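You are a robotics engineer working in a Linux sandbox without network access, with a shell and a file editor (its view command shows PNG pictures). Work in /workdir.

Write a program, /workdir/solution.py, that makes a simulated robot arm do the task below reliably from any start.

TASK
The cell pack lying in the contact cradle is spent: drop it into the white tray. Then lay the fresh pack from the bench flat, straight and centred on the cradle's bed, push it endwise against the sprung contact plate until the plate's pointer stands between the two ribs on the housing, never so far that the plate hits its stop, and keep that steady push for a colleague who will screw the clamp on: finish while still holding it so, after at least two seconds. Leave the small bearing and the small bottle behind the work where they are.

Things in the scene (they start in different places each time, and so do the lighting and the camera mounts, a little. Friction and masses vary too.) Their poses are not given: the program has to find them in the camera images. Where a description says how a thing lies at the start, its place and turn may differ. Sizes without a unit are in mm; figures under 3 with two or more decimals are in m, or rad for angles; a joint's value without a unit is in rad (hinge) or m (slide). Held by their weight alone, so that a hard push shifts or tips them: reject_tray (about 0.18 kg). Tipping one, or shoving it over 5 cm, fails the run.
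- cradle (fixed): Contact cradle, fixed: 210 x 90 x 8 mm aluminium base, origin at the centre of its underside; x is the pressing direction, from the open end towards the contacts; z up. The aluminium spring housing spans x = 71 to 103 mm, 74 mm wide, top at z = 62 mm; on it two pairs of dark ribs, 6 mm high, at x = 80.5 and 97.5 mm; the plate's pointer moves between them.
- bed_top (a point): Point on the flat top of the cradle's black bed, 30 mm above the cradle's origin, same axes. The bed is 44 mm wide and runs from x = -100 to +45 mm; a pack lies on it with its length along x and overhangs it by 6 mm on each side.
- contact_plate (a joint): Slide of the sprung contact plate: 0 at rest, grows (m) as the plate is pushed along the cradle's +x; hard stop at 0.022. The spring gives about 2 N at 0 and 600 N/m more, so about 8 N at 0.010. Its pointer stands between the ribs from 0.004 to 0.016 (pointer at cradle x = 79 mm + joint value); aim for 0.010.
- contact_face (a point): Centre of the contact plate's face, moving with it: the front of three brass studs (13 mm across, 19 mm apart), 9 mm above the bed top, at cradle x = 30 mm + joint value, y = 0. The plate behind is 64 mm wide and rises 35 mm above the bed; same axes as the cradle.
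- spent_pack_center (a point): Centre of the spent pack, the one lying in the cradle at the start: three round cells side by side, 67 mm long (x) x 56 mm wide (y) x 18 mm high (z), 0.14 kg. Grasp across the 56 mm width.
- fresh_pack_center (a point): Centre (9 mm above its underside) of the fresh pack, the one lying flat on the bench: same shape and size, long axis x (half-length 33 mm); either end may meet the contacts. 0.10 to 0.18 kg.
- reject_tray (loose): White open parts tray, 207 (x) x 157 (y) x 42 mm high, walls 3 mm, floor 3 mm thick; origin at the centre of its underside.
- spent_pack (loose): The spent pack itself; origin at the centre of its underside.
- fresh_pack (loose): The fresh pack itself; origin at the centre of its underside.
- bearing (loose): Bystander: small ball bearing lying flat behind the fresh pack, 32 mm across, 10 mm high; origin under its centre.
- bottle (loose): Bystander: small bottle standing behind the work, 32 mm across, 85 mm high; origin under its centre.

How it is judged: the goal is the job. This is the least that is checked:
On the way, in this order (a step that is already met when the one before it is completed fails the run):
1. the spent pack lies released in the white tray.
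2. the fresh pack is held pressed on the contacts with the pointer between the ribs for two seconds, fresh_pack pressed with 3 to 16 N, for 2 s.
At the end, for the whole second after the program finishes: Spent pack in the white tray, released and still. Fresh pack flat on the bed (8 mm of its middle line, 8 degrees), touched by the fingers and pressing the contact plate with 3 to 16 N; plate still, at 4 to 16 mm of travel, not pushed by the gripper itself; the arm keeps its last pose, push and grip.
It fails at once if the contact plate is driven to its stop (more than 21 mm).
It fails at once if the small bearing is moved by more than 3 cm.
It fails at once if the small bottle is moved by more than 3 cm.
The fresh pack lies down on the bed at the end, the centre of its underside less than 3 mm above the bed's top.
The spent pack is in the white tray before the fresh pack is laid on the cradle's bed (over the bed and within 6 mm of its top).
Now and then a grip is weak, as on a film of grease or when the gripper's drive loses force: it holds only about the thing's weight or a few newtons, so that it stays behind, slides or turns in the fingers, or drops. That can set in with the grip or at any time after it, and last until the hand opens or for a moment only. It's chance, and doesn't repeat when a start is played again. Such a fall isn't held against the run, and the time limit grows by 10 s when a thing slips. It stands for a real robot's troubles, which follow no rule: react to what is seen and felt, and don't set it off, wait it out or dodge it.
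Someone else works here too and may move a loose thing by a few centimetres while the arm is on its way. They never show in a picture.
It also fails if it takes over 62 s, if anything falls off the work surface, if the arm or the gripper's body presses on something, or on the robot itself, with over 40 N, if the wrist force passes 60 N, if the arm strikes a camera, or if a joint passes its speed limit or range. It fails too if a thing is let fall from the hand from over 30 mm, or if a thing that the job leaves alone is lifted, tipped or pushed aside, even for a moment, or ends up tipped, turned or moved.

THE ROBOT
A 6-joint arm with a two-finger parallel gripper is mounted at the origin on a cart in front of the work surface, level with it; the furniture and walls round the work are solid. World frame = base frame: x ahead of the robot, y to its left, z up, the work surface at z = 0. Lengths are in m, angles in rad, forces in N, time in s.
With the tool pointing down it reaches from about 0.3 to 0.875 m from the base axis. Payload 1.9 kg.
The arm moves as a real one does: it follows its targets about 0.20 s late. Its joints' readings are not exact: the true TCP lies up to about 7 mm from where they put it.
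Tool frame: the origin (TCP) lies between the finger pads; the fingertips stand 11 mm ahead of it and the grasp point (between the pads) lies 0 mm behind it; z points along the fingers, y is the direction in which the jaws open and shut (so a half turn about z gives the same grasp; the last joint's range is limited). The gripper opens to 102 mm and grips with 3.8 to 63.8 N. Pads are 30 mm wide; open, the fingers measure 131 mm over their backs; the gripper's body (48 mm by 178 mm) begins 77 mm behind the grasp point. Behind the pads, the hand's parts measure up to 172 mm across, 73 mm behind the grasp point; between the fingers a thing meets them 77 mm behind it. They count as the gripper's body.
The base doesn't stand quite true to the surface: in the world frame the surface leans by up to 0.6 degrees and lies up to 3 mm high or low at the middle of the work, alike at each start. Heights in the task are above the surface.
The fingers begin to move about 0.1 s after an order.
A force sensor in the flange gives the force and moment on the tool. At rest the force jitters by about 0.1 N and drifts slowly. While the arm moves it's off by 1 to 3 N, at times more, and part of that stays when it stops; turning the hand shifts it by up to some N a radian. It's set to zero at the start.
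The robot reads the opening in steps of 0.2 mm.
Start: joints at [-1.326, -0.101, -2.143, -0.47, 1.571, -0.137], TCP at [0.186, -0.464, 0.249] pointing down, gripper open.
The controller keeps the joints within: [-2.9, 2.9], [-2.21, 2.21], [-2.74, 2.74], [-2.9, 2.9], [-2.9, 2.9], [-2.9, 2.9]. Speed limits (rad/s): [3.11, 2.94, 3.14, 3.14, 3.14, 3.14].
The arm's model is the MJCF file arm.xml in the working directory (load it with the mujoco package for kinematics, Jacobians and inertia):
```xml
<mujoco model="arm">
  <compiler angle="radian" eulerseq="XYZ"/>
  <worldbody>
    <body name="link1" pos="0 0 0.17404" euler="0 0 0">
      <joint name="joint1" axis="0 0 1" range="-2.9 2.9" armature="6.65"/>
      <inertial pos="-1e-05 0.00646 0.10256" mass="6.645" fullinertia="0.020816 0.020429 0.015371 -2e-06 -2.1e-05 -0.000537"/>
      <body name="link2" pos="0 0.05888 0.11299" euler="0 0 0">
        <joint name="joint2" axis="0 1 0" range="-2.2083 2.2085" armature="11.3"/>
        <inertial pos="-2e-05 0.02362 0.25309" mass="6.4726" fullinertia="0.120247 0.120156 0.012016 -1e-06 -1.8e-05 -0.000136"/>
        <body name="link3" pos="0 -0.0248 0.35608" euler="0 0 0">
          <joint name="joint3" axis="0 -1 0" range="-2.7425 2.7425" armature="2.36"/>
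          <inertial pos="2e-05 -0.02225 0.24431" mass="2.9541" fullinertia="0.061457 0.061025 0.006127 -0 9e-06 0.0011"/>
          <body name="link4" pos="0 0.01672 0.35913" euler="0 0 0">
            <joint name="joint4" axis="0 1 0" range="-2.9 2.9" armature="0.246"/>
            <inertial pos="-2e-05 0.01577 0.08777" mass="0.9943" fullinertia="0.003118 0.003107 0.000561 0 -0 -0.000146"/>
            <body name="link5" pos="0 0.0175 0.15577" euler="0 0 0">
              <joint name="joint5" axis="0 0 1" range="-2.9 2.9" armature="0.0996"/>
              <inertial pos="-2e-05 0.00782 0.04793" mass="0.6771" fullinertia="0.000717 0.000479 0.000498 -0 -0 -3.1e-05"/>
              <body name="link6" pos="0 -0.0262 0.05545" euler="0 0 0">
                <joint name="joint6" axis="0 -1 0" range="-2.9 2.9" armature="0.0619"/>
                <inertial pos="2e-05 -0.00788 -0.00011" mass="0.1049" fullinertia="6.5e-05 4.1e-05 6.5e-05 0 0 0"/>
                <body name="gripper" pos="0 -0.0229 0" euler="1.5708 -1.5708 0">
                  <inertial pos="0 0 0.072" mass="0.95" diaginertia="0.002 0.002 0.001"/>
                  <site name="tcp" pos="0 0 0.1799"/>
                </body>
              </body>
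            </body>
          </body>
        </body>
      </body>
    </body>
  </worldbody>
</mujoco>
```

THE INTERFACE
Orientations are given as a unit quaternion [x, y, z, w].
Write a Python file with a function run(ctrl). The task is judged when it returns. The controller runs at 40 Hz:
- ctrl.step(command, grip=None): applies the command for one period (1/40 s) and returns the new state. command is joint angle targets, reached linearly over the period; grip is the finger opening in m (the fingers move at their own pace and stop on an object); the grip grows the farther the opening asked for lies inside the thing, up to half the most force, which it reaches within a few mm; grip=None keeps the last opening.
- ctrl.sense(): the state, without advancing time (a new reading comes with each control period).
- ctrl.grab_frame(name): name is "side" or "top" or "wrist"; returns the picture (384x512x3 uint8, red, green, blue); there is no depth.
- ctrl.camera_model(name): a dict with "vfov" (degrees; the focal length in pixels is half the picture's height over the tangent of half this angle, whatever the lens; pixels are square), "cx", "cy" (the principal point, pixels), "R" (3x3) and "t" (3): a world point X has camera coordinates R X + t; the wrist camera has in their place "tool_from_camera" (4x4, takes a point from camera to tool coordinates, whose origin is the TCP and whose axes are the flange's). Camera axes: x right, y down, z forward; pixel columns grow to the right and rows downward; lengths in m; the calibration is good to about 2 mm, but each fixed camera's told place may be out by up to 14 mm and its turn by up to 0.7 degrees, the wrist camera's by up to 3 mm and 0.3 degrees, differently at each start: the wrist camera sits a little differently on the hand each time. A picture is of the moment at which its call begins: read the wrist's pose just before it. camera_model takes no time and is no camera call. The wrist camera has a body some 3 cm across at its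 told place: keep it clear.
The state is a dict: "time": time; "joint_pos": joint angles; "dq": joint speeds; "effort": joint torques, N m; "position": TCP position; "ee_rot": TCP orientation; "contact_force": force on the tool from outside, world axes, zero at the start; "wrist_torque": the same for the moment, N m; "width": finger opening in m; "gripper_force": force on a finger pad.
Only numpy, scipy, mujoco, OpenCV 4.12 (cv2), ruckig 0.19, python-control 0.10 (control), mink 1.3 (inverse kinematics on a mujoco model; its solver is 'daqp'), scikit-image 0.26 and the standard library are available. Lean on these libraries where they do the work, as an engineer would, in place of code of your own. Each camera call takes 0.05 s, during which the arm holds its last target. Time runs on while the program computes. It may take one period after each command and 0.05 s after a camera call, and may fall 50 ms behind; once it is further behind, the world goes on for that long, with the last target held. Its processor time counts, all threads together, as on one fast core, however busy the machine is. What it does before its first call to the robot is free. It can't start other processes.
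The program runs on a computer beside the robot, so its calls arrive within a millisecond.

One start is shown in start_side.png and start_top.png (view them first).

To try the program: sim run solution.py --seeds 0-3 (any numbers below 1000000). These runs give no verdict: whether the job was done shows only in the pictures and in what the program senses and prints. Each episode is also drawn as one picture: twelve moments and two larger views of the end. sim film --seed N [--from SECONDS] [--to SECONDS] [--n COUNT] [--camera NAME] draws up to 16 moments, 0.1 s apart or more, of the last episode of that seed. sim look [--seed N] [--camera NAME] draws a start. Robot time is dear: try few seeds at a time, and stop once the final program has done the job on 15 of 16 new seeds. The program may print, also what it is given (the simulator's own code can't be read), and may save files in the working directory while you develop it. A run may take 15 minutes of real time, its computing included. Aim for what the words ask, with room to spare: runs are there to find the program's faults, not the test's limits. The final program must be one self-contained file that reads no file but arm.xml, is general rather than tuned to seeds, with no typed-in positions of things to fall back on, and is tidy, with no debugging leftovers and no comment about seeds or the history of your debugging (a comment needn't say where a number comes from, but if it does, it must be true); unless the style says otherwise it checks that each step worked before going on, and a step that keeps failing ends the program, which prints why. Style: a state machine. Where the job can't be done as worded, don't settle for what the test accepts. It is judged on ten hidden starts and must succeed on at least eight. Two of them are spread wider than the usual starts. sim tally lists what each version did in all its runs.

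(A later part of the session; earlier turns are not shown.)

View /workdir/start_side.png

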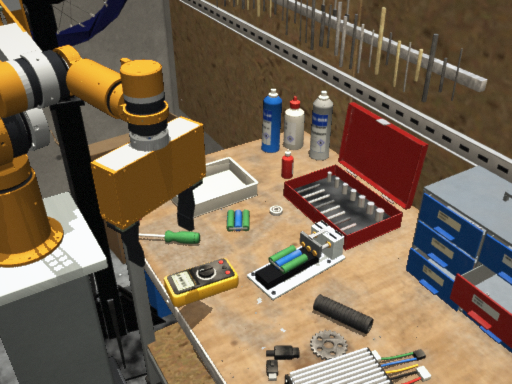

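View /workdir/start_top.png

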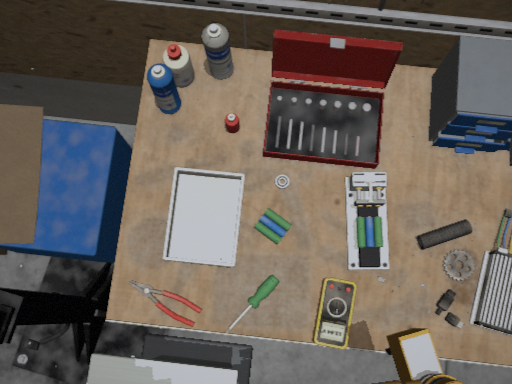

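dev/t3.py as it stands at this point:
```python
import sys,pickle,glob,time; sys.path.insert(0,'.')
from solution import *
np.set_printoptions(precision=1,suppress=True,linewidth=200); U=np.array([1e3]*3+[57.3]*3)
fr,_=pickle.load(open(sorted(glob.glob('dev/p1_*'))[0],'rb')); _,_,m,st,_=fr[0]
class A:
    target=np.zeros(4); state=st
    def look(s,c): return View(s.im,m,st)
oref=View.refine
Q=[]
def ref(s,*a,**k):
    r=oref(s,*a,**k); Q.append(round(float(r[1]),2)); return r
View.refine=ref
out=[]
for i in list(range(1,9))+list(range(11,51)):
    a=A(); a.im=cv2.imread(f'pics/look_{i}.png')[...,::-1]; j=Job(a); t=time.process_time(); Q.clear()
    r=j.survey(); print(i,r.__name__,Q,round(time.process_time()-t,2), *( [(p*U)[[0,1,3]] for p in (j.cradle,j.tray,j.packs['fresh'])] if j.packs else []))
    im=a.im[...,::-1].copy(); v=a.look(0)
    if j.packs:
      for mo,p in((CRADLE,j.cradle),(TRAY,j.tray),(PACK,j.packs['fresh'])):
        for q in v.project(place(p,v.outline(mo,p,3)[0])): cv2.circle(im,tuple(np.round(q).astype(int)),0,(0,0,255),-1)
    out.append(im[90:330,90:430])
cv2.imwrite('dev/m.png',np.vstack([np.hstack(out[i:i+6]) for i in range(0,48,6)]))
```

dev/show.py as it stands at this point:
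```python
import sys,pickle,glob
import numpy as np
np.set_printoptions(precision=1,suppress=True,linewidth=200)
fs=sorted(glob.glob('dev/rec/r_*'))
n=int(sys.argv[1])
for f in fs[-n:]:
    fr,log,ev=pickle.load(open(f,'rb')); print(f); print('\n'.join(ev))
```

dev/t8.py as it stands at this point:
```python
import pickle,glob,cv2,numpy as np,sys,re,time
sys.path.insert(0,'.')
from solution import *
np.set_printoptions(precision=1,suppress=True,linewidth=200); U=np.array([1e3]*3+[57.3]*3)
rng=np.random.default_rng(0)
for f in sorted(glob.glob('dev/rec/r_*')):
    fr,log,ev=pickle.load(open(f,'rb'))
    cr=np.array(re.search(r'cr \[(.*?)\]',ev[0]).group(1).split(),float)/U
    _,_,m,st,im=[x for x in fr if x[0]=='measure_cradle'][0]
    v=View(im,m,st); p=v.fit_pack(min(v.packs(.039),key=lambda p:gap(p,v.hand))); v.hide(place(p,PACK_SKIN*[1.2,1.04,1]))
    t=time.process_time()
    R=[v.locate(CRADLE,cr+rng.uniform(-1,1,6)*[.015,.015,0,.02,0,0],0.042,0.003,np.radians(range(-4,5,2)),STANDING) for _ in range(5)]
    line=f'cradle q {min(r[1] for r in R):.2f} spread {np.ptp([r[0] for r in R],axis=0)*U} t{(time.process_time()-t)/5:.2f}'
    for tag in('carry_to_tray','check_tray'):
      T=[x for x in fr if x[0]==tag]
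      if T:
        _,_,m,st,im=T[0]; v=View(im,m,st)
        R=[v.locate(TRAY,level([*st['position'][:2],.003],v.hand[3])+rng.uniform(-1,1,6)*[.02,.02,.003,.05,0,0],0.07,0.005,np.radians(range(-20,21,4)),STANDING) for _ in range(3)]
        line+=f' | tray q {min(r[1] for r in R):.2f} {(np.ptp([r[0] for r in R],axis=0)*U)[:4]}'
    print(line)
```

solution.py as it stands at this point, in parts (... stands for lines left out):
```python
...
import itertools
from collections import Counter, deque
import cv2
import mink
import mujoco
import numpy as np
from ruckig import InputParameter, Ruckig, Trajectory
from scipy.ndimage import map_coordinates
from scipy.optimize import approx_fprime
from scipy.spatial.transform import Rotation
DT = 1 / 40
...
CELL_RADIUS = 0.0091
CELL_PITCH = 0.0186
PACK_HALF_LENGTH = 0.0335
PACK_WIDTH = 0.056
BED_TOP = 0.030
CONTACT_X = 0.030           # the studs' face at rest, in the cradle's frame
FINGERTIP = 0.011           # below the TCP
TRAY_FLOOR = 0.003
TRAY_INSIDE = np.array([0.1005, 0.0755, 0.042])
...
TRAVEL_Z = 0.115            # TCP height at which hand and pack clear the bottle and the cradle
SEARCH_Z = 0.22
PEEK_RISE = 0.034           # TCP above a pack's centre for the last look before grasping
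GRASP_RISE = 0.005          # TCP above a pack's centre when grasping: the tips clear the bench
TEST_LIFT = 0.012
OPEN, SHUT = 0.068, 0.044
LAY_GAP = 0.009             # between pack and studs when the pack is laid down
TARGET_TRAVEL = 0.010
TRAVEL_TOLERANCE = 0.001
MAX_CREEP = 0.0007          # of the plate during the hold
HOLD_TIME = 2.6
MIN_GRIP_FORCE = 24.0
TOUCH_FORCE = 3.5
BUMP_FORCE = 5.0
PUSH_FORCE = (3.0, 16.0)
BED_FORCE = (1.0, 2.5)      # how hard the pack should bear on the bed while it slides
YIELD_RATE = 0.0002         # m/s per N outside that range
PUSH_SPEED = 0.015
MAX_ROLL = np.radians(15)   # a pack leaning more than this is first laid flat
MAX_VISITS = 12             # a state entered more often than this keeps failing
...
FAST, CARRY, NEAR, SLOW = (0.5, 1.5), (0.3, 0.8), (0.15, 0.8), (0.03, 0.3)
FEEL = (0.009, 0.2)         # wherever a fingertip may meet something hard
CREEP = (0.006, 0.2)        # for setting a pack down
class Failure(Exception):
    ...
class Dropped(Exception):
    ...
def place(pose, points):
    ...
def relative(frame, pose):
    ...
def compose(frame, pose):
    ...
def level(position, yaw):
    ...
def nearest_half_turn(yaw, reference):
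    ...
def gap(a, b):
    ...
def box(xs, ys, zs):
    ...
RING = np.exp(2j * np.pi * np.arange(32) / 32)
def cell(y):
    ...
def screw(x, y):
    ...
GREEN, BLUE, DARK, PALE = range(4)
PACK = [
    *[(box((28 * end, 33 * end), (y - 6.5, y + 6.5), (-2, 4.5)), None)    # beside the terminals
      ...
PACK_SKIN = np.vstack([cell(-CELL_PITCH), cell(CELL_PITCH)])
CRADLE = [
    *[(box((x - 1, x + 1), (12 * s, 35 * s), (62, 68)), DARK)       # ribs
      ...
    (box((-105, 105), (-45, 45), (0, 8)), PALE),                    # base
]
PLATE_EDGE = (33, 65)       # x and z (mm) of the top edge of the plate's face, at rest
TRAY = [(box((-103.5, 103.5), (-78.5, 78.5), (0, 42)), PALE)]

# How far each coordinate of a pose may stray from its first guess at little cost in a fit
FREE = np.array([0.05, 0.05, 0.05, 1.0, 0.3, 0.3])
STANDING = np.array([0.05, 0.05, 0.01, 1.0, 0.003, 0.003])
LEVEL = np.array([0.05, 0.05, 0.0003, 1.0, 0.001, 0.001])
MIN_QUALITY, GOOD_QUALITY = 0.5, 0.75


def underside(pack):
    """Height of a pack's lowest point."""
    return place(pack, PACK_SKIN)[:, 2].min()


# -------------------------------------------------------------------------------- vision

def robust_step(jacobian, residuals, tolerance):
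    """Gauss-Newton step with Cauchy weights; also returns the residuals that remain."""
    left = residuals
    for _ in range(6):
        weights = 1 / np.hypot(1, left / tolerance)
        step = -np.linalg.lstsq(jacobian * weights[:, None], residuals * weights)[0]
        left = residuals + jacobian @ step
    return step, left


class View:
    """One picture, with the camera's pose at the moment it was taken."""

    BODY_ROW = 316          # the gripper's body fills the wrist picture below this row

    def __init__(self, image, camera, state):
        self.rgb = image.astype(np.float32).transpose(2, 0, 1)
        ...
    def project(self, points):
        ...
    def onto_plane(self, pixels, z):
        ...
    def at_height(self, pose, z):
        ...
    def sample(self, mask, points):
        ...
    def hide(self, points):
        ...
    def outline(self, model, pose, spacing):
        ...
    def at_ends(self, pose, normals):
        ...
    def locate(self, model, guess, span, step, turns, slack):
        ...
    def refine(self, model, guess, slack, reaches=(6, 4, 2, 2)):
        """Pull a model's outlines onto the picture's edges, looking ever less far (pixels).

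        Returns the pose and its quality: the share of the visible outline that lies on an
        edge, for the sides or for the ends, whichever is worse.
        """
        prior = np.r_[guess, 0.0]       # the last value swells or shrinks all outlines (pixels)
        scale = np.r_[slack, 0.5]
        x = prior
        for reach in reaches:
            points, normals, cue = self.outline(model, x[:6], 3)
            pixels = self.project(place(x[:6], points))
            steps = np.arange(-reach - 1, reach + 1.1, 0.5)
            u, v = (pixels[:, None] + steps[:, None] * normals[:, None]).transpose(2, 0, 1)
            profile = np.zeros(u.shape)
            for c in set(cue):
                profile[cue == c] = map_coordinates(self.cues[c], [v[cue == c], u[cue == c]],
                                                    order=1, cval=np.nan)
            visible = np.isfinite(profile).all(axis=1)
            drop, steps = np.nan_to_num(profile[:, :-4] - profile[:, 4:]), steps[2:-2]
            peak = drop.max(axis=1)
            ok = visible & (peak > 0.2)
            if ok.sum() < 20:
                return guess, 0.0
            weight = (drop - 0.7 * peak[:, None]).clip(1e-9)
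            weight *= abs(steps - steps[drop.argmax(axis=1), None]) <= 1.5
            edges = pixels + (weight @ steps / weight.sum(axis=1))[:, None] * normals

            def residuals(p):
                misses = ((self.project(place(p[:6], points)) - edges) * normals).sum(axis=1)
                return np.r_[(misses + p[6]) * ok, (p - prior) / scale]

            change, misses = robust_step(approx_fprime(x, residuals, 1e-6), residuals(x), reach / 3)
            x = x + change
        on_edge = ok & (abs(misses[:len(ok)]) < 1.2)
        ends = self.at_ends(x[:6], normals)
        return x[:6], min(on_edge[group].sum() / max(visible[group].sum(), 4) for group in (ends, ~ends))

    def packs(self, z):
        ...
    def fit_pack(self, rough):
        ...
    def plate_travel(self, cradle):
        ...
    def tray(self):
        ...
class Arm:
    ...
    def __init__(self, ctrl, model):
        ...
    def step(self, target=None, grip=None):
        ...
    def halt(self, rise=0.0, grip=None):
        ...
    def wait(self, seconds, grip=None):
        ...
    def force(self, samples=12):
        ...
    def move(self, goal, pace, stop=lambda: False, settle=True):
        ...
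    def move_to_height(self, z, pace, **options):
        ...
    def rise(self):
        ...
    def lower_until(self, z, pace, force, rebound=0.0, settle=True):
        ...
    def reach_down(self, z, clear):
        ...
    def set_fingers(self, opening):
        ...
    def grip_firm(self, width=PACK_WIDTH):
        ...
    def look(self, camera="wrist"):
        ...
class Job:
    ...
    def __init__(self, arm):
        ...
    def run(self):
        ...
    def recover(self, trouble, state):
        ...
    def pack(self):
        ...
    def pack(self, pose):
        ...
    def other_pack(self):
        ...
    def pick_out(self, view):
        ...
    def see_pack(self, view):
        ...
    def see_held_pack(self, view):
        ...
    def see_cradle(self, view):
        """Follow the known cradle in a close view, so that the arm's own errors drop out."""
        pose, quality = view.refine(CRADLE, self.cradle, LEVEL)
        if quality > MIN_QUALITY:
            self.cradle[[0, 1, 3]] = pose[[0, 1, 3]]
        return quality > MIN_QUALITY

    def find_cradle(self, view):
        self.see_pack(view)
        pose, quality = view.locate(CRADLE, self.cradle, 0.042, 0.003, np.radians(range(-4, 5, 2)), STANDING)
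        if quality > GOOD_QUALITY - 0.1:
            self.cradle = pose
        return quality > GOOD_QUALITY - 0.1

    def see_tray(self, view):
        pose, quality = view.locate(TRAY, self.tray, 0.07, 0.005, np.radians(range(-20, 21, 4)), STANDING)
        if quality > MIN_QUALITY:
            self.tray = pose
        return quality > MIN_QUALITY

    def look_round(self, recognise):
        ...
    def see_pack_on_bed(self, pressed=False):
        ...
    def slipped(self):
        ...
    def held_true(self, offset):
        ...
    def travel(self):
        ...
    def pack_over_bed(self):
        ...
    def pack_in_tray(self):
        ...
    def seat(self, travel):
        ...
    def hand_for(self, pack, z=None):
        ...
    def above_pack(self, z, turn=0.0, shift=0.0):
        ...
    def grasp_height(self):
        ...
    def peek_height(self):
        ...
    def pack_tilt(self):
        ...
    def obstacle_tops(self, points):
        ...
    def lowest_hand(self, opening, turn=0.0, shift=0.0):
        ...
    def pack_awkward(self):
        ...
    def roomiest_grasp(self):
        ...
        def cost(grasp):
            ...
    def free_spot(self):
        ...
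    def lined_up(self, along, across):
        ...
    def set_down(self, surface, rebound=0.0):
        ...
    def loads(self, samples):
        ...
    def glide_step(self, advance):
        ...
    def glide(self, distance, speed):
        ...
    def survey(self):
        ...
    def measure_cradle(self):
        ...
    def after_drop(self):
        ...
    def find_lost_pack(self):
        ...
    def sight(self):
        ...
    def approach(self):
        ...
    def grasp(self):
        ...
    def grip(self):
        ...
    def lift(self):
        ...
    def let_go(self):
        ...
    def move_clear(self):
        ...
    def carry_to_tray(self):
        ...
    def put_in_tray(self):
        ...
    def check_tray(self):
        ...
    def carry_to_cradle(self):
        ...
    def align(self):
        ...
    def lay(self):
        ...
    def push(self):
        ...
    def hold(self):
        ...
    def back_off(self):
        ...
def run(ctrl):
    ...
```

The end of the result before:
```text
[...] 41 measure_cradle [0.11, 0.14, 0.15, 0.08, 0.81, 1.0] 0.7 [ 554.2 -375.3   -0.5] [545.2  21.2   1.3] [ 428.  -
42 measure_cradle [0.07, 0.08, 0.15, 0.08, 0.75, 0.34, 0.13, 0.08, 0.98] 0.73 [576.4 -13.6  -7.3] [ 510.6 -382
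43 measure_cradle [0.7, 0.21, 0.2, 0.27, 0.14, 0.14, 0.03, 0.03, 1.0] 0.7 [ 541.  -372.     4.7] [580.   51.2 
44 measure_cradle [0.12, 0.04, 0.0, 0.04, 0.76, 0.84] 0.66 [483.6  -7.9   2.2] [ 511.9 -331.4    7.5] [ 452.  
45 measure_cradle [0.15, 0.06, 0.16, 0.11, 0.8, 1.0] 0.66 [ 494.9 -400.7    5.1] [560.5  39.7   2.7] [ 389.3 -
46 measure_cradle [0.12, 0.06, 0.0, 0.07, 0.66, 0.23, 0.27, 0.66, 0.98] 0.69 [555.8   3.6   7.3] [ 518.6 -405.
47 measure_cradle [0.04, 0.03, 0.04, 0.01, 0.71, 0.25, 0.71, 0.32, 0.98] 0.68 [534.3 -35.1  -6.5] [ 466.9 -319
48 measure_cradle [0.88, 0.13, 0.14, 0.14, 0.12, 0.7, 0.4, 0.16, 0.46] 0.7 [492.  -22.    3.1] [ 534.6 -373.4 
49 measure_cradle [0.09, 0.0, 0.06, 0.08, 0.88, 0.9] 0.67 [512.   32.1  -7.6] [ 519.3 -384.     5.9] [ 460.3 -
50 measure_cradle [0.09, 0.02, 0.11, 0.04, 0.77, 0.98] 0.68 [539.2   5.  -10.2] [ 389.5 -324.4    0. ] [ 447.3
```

```bash
cd /workdir; cat > dev/t9.py <<'E'
import pickle,glob,cv2,numpy as np,sys,re,time
sys.path.insert(0,'.')
import solution as S
from solution import *
np.set_printoptions(precision=1,suppress=True,linewidth=200); U=np.array([1e3]*3+[57.3]*3)
class V(View):
    k=0
    def project(s,p):
        c=p@s.R.T+s.t; n=c[...,:2]/c[...,2:]; n=n*(1+s.k*(n**2).sum(-1,keepdims=True)); return n*s.K[0,0]+s.K[:2,2]
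ors=S.robust_step; L=[]
def rs(*a):
    r=ors(*a); L.append(np.minimum(abs(r[1][:-7]),1.5).mean()); return r
S.robust_step=rs
fs=sorted(glob.glob('dev/rec/r_*'))
for f in fs[2:]:
    fr,log,ev=pickle.load(open(f,'rb'))
    cr=np.array(re.search(r'cr \[(.*?)\]',[e for e in ev if 'measure' in e][-1]).group(1).split(),float)/U
    _,_,m,st,im=[x for x in fr if x[0]=='sight'][0]; line=''
    for k in(-.1,-.05,0,.05):
        v=V(im,m,st); v.k=k; p=v.fit_pack(min(v.packs(.039),key=lambda p:gap(p,v.hand))); v.hide(place(p,PACK_SKIN*[1.2,1.04,1]))
        c,q=v.refine(CRADLE,cr,STANDING); line+=f' | k{k} e{L[-1]:.3f} dz{relative(c,p)[2]*1e3:.1f}'
    print(line)
fr,log,ev=pickle.load(open(fs[-3],'rb'))
cr=np.array(re.search(r'cr \[(.*?)\]',ev[1]).group(1).split(),float)/U
o=[]
for i in (1,3):
    _,_,m,st,im=fr[i]; v=View(im,m,st); c,q=v.refine(CRADLE,cr,STANDING)
    a=cv2.resize(im[...,::-1],None,fx=3,fy=3,interpolation=cv2.INTER_CUBIC)
    for q in v.project(place(c,v.outline(CRADLE,c,3)[0])): cv2.circle(a,tuple(np.round(q*3+1).astype(int)),1,(0,0,255),-1)
    o.append(a[:1000,550:1250])
cv2.imwrite('dev/m.png',np.hstack(o))
E
python dev/t9.py
```

View /workdir/dev/m.png

```text
 | k-0.1 e0.334 dz35.8 | k-0.05 e0.246 dz37.0 | k0 e0.186 dz38.3 | k0.05 e0.197 dz39.5
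 | k-0.1 e0.216 dz36.5 | k-0.05 e0.169 dz37.7 | k0 e0.153 dz38.7 | k0.05 e0.165 dz39.6
 | k-0.1 e0.347 dz35.6 | k-0.05 e0.237 dz36.8 | k0 e0.186 dz38.4 | k0.05 e0.250 dz40.0
 | k-0.1 e0.212 dz36.9 | k-0.05 e0.165 dz37.9 | k0 e0.142 dz38.9 | k0.05 e0.153 dz39.8
 | k-0.1 e0.372 dz36.2 | k-0.05 e0.258 dz36.7 | k0 e0.200 dz38.5 | k0.05 e0.218 dz40.1
 | k-0.1 e0.347 dz36.2 | k-0.05 e0.243 dz37.5 | k0 e0.196 dz38.8 | k0.05 e0.229 dz39.9
 | k-0.1 e0.254 dz32.4 | k-0.05 e0.265 dz33.9 | k0 e0.171 dz38.4 | k0.05 e0.212 dz39.9
 | k-0.1 e0.320 dz35.9 | k-0.05 e0.243 dz37.2 | k0 e0.175 dz38.5 | k0.05 e0.215 dz39.8
 | k-0.1 e0.311 dz35.4 | k-0.05 e0.223 dz36.9 | k0 e0.179 dz38.6 | k0.05 e0.191 dz40.2
 | k-0.1 e0.361 dz35.7 | k-0.05 e0.253 dz37.0 | k0 e0.203 dz38.5 | k0.05 e0.250 dz40.0
 | k-0.1 e0.295 dz35.1 | k-0.05 e0.204 dz36.9 | k0 e0.172 dz38.5 | k0.05 e0.199 dz40.1
 | k-0.1 e0.263 dz32.2 | k-0.05 e0.256 dz33.2 | k0 e0.157 dz38.0 | k0.05 e0.196 dz39.4
 | k-0.1 e0.329 dz34.8 | k-0.05 e0.211 dz36.4 | k0 e0.157 dz38.1 | k0.05 e0.249 dz39.8
 | k-0.1 e0.403 dz35.4 | k-0.05 e0.285 dz37.1 | k0 e0.215 dz38.7 | k0.05 e0.238 dz40.3
 | k-0.1 e0.315 dz36.1 | k-0.05 e0.236 dz37.3 | k0 e0.175 dz38.5 | k0.05 e0.209 dz39.6
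 | k-0.1 e0.319 dz33.4 | k-0.05 e0.254 dz37.2 | k0 e0.188 dz38.6 | k0.05 e0.192 dz39.9
 | k-0.1 e0.338 dz35.7 | k-0.05 e0.251 dz37.4 | k0 e0.193 dz38.9 | k0.05 e0.205 dz40.1
 | k-0.1 e0.234 dz34.2 | k-0.05 e0.151 dz37.3 | k0 e0.143 dz38.6 | k0.05 e0.174 dz39.8
```

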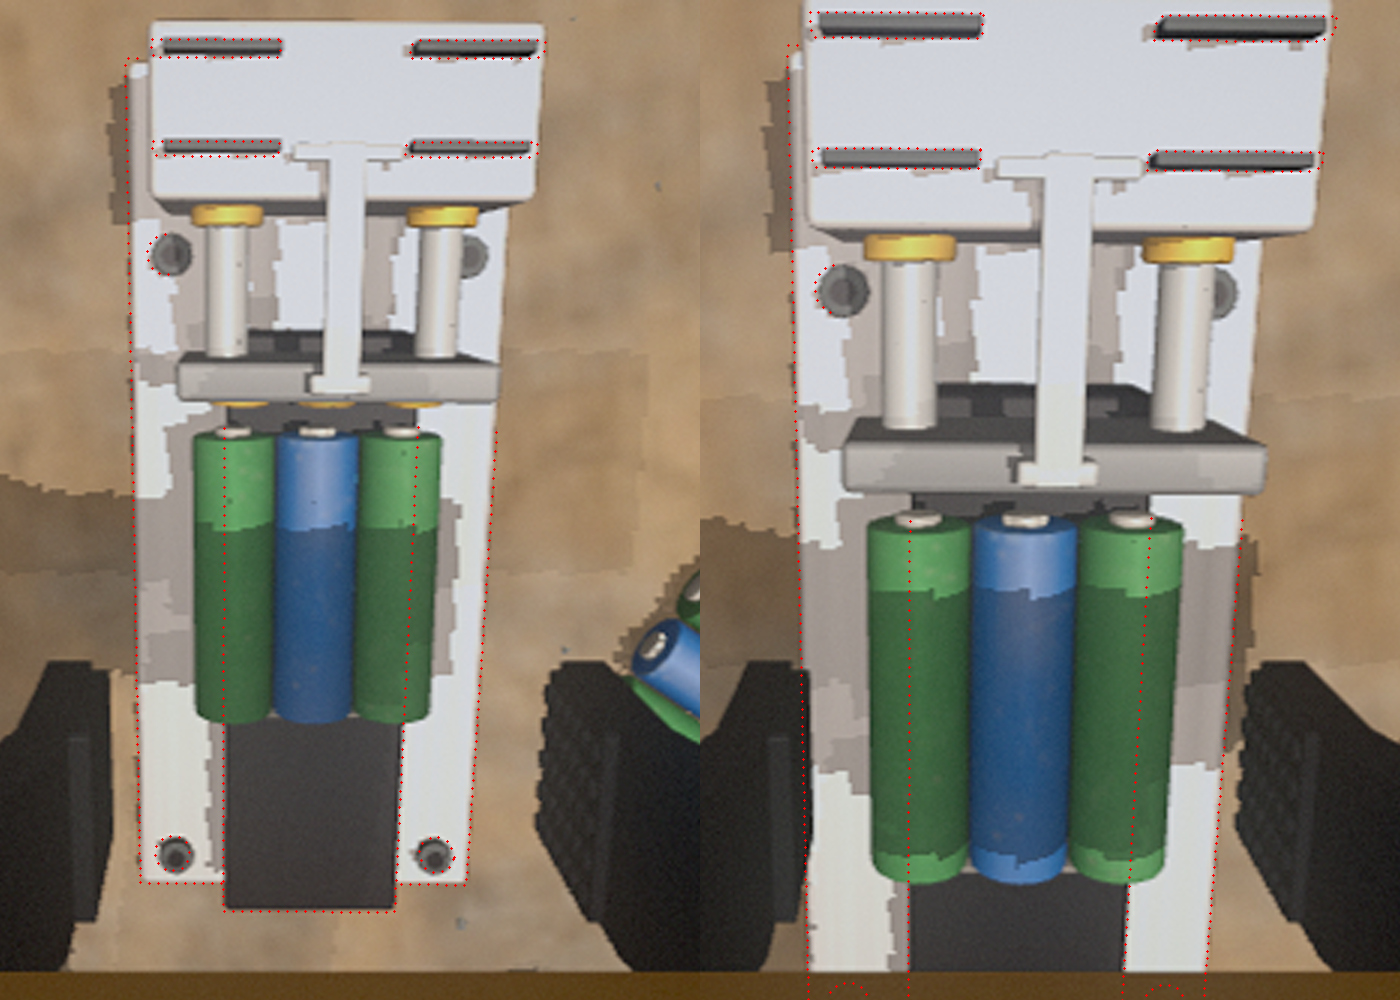

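```bash
cd /workdir; python - <<'E'
s=open('solution.py').read()
def rep(a,b):
    global s
    assert s.count(a)==1,(s.count(a),a); s=s.replace(a,b)
def between(a,b,new):
    global s
    i=s.index(a); j=s.index(b,i); s=s[:i]+new+s[j:]
between("def robust_step","class View",'''def robust_step(jacobian, misses, strays, slack, tolerance):
    """Gauss-Newton step with Cauchy weights and a prior; also returns the misses that remain."""
    left = misses
    for _ in range(6):
        weights = 1 / np.hypot(1, left / tolerance)
        step = -np.linalg.lstsq(np.vstack([jacobian * weights[:, None], np.diag(1 / slack)]),
                                np.r_[misses * weights, strays / slack])[0]
        left = misses + jacobian @ step
    return step, left


''')
between("            def residuals(p):","        ends = self.at_ends(x",'''            def misses(p):
                return (((self.project(place(p[:6], points)) - edges) * normals).sum(axis=1) + p[6]) * ok

            step, left = robust_step(approx_fprime(x, misses, 1e-6), misses(x), x - prior, slack, reach / 3)
            x = x + step
        on_edge = ok & (abs(left) < 1.2)
''')
rep("        scale = np.r_[slack, 0.5]\n        x = prior\n","        x, slack = prior, np.r_[slack, 0.5]\n")
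rep("STANDING = np.array([0.05, 0.05, 0.01, 1.0, 0.003, 0.003])","STANDING = np.array([0.05, 0.05, 0.01, 1.0, 0.002, 0.002])")
rep("MIN_QUALITY, GOOD_QUALITY = 0.5, 0.75","""
# Fit quality needed to follow a known thing, to find one from close by, and to stop trying
MIN_QUALITY, FIND_QUALITY, GOOD_QUALITY = 0.5, 0.65, 0.75""")
s=s.replace("GOOD_QUALITY - 0.1","FIND_QUALITY")
rep('''        if quality > MIN_QUALITY:
            self.tray = pose
        return quality > MIN_QUALITY''','''        if quality > FIND_QUALITY:
            self.tray = pose
        return quality > FIND_QUALITY''')
open('solution.py','w').write(s)
E
sed -i "s/line=f'cradle q/line=f'dz {relative(R[0][0],p)[2]*1e3:.1f} {(R[0][0]*U)[4:]} cradle q/" dev/t8.py; OMP_NUM_THREADS=1 python dev/t8.py | cut -c1-110;  OMP_NUM_THREADS=1 python dev/t3.py | grep -c measure_cradle;  python dev/mk.py dev/fA.py >/dev/null; sim run dev/run.py --seeds 15-16; python dev/show.py 2 | cut -c1-75
```

```text
dz 39.2 [-0.  -0.1] cradle q 0.91 spread [0. 0. 0. 0. 0. 0.] t0.09 | tray q 0.96 [0. 0. 0. 0.]
dz 38.6 [-0.  0.] cradle q 0.91 spread [0. 0. 0. 0. 0. 0.] t0.08 | tray q 0.95 [0. 0. 0. 0.] | tray q 0.96 [0.
dz 38.7 [-0.  0.] cradle q 0.90 spread [0. 0. 0. 0. 0. 0.] t0.08 | tray q 0.96 [0. 0. 0. 0.] | tray q 0.96 [0.
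dz 39.0 [ 0.  -0.1] cradle q 0.92 spread [0. 0. 0. 0. 0. 0.] t0.08 | tray q 0.96 [0.  0.  0.1 0. ] | tray q 0.
dz 39.2 [-0. -0.] cradle q 0.94 spread [0. 0. 0. 0. 0. 0.] t0.08 | tray q 0.96 [0. 0. 0. 0.] | tray q 0.94 [0.
dz 38.5 [-0. -0.] cradle q 0.94 spread [0. 0. 0. 0. 0. 0.] t0.08 | tray q 0.96 [0. 0. 0. 0.] | tray q 0.95 [0.
dz 37.8 [0. 0.] cradle q 0.95 spread [0. 0. 0. 0. 0. 0.] t0.07 | tray q 0.96 [0. 0. 0. 0.] | tray q 0.95 [0. 0
dz 38.7 [-0.  -0.1] cradle q 0.93 spread [0. 0. 0. 0. 0. 0.] t0.08 | tray q 0.96 [0. 0. 0. 0.] | tray q 0.96 [
dz 38.1 [-0. -0.] cradle q 0.94 spread [0. 0. 0. 0. 0. 0.] t0.07 | tray q 0.96 [0. 0. 0. 0.] | tray q 0.96 [0.
dz 38.6 [-0.1  0. ] cradle q 0.94 spread [0. 0. 0. 0. 0. 0.] t0.08 | tray q 0.95 [0. 0. 0. 0.] | tray q 0.96 [
dz 39.6 [-0.  -0.1] cradle q 0.95 spread [0. 0. 0. 0. 0. 0.] t0.08 | tray q 0.96 [0. 0. 0. 0.] | tray q 0.96 [
dz 38.3 [-0.  -0.1] cradle q 0.94 spread [0. 0. 0. 0. 0. 0.] t0.08 | tray q 0.96 [0. 0. 0. 0.] | tray q 0.96 [
dz 38.6 [ 0.  -0.1] cradle q 0.95 spread [0. 0. 0. 0. 0. 0.] t0.08 | tray q 0.96 [0. 0. 0. 0.] | tray q 0.96 [
dz 39.2 [-0.  -0.1] cradle q 0.94 spread [0. 0. 0. 0. 0. 0.] t0.08 | tray q 0.96 [0. 0. 0. 0.] | tray q 0.96 [
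dz 37.9 [-0.1 -0. ] cradle q 0.95 spread [0. 0. 0. 0. 0. 0.] t0.08 | tray q 0.96 [0. 0. 0. 0.] | tray q 0.96 [
dz 39.2 [ 0.  -0.1] cradle q 0.91 spread [0. 0. 0. 0. 0. 0.] t0.08 | tray q 0.96 [0. 0. 0. 0.] | tray q 0.96 [
dz 39.7 [-0.1 -0.1] cradle q 0.94 spread [0. 0. 0. 0. 0. 0.] t0.08 | tray q 0.96 [0. 0. 0. 0.] | tray q 0.96 [
dz 38.5 [0. 0.] cradle q 0.94 spread [0. 0. 0. 0. 0. 0.] t0.07
dz 38.6 [ 0.  -0.1] cradle q 0.94 spread [0. 0. 0. 0. 0. 0.] t0.07 | tray q 0.25 [56.9  5.8  0.   0. ] | tray 
dz 38.7 [-0. -0.] cradle q 0.95 spread [0. 0. 0. 0. 0. 0.] t0.07 | tray q 0.96 [0. 0. 0. 0.] | tray q 0.96 [0.
48
seed 15: ran (41.39 s, 1.19 s of it while the program computed)
  peaks (forces smoothed over 0.04 s; joint_speed as a share of its limit): {'wrist_N': 5.07, 'joint_speed': 0.52}
  printed:
    12.4 s, spent pack: left the fingers -> after_drop
    14.3 s, spent pack: no room for the fingers beside it -> move_clear
    Stopped: test over
    /workdir/dev/rec/r_1799224887025.pkl
seed 16: ran (52.03 s, 1.25 s of it while the program computed)
  peaks (forces smoothed over 0.04 s; joint_speed as a share of its limit): {'wrist_N': 4.7, 'joint_speed': 0.52}; upsets: ['reject_tray was moved 20 mm at 42.1 s']
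  printed:
    11.8 s, spent pack: left the fingers -> after_drop
    13.6 s, spent pack: no room for the fingers beside it -> move_clear
    19.6 s, spent pack: left the fingers -> after_drop
    22.5 s, spent pack: no room for the fingers beside it -> move_clear
    Stopped: test over
    /workdir/dev/rec/r_1799224896865.pkl
seed 15 drawn, picture: /workdir/pics/film_25_15.png
seed 16 drawn, picture: /workdir/pics/film_25_16.png
2 run
dev/rec/r_1799224887025.pkl
0.0 survey pack [497.6 -56.9  39.1 172.6   0.    0. ] hand  w 102.0 gf 0 cr
2.9 measure_cradle pack [500.7 -62.   42.6  -7.7  -1.1  -0. ] hand  w 68.0 
3.7 sight pack [500.9 -62.2  43.   -7.8  -1.2   0.2] hand  w 68.0 gf 0
4.8 approach pack [500.7 -62.3  43.1  -7.6  -2.1  -0.2] hand  w 68.0 gf 0
6.6 grasp pack [501.3 -62.5  43.5  -7.7  -0.2  -0.2] hand  w 68.0 gf 0
7.0 grip pack [501.1 -60.8  44.1  -7.7   1.4  -0.4] hand [ 0.4  1.5 -3.9 -0
8.4 lift pack [501.5 -60.9  56.   -7.7   1.3  -0.3] hand [ 0.5  1.5 -3.8 -0
12.9 let_go pack [ 467.6 -122.    21.6  -36.1    3.9    7.8] hand [ 0.5  1.
14.3 sight pack [ 467.8 -122.6   18.4  -36.2    3.6    8.1] hand [ 0.5  1.5
26.1 move_clear pack [ 517.8 -222.6   12.9  -36.2    0.     0. ] hand [ 0.5
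28.1 sight pack [ 520.  -222.9   13.9  -35.3   -0.6    0.1] hand [ 0.5  1.5
29.4 approach pack [ 519.9 -223.2   14.4  -35.3   -1.3   -0.2] hand [ 0.5  
31.5 grasp pack [ 520.  -223.5   14.5  -35.3    0.1   -0.3] hand [ 0.5  1.5
31.9 grip pack [ 520.1 -223.4   14.5  -35.3   -0.    -0.4] hand [ 0.2  1.5 
33.5 lift pack [ 520.4 -223.6   26.4  -35.3   -0.2   -0.5] hand [ 0.2  1.5 
34.9 carry_to_tray pack [ 491.8 -383.6  110.1   -2.5    0.4   -0.5] hand [ 
39.9 put_in_tray pack [ 491.6 -384.7   17.4   -2.5    0.6   -0.3] hand [ 0.
39.9 check_tray pack [ 422.1 -200.1   12.9   57.4    0.     0. ] hand [ 0.1
dev/rec/r_1799224896865.pkl
0.0 survey pack [ 485.5 -385.9   39.1  175.3    0.     0. ] hand  w 102.0 g
2.5 measure_cradle pack [ 495.2 -377.9   43.8   -5.3   -0.7   -0.4] hand  w
3.4 sight pack [ 495.2 -377.9   44.2   -5.4   -0.6   -0.3] hand  w 68.0 gf 
4.5 approach pack [ 495.2 -377.8   44.4   -5.3   -0.4   -0.5] hand  w 68.0 
6.2 grasp pack [ 495.1 -377.7   44.7   -5.3   -0.    -0.9] hand  w 68.0 gf 
6.6 grip pack [ 495.  -378.4   45.3   -5.4    1.    -0.5] hand [-0.  -0.8 -
8.0 lift pack [ 495.3 -378.8   57.2   -5.4    0.7   -0.7] hand [-0.  -0.8 -
12.3 let_go pack [ 472.1 -308.    17.7  -26.6   -0.3  -12.2] hand [-0.  -0.
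13.6 sight pack [ 471.7 -307.    17.8  -26.6   -0.3  -12.5] hand [-0.  -0.8
20.0 let_go pack [ 469.9 -307.5   18.6  -25.1   -0.1  -12.8] hand [-0.  -0.
22.5 sight pack [ 468.1 -306.1   17.9  -25.    -0.5  -12.5] hand [-0.  -0.8
34.1 move_clear pack [ 478.1 -266.1   14.   -25.     0.     0. ] hand [-0. 
36.1 sight pack [ 478.1 -267.4   13.8  -25.1   -0.7   -0.5] hand [-0.  -0.8
37.3 approach pack [ 478.1 -267.4   14.2  -25.2   -0.8   -0.6] hand [-0.  -
39.6 grasp pack [ 478.1 -267.4   14.6  -25.2    0.3   -0.6] hand [-0.  -0.8
39.9 grip pack [ 478.1 -267.5   14.5  -25.2    0.1   -0.6] hand [-0.  -0.8 
41.5 lift pack [ 478.4 -267.7   26.3  -25.2   -0.1   -0.8] hand [-0.  -0.8 
44.5 carry_to_tray pack [600.4  27.2 139.1   6.   -0.8  -0.6] hand [ 0.1 -0
45.5 carry_to_tray pack [589.8  20.6 110.8   5.8  -1.   -0.4] hand [ 0.2 -0
50.5 put_in_tray pack [589.6  20.4  15.4   5.7  -0.4  -0.2] hand [ 0.1 -0.8
50.5 check_tray pack [ 515.8 -132.4   14.    92.2    0.     0. ] hand [ 0.1
```

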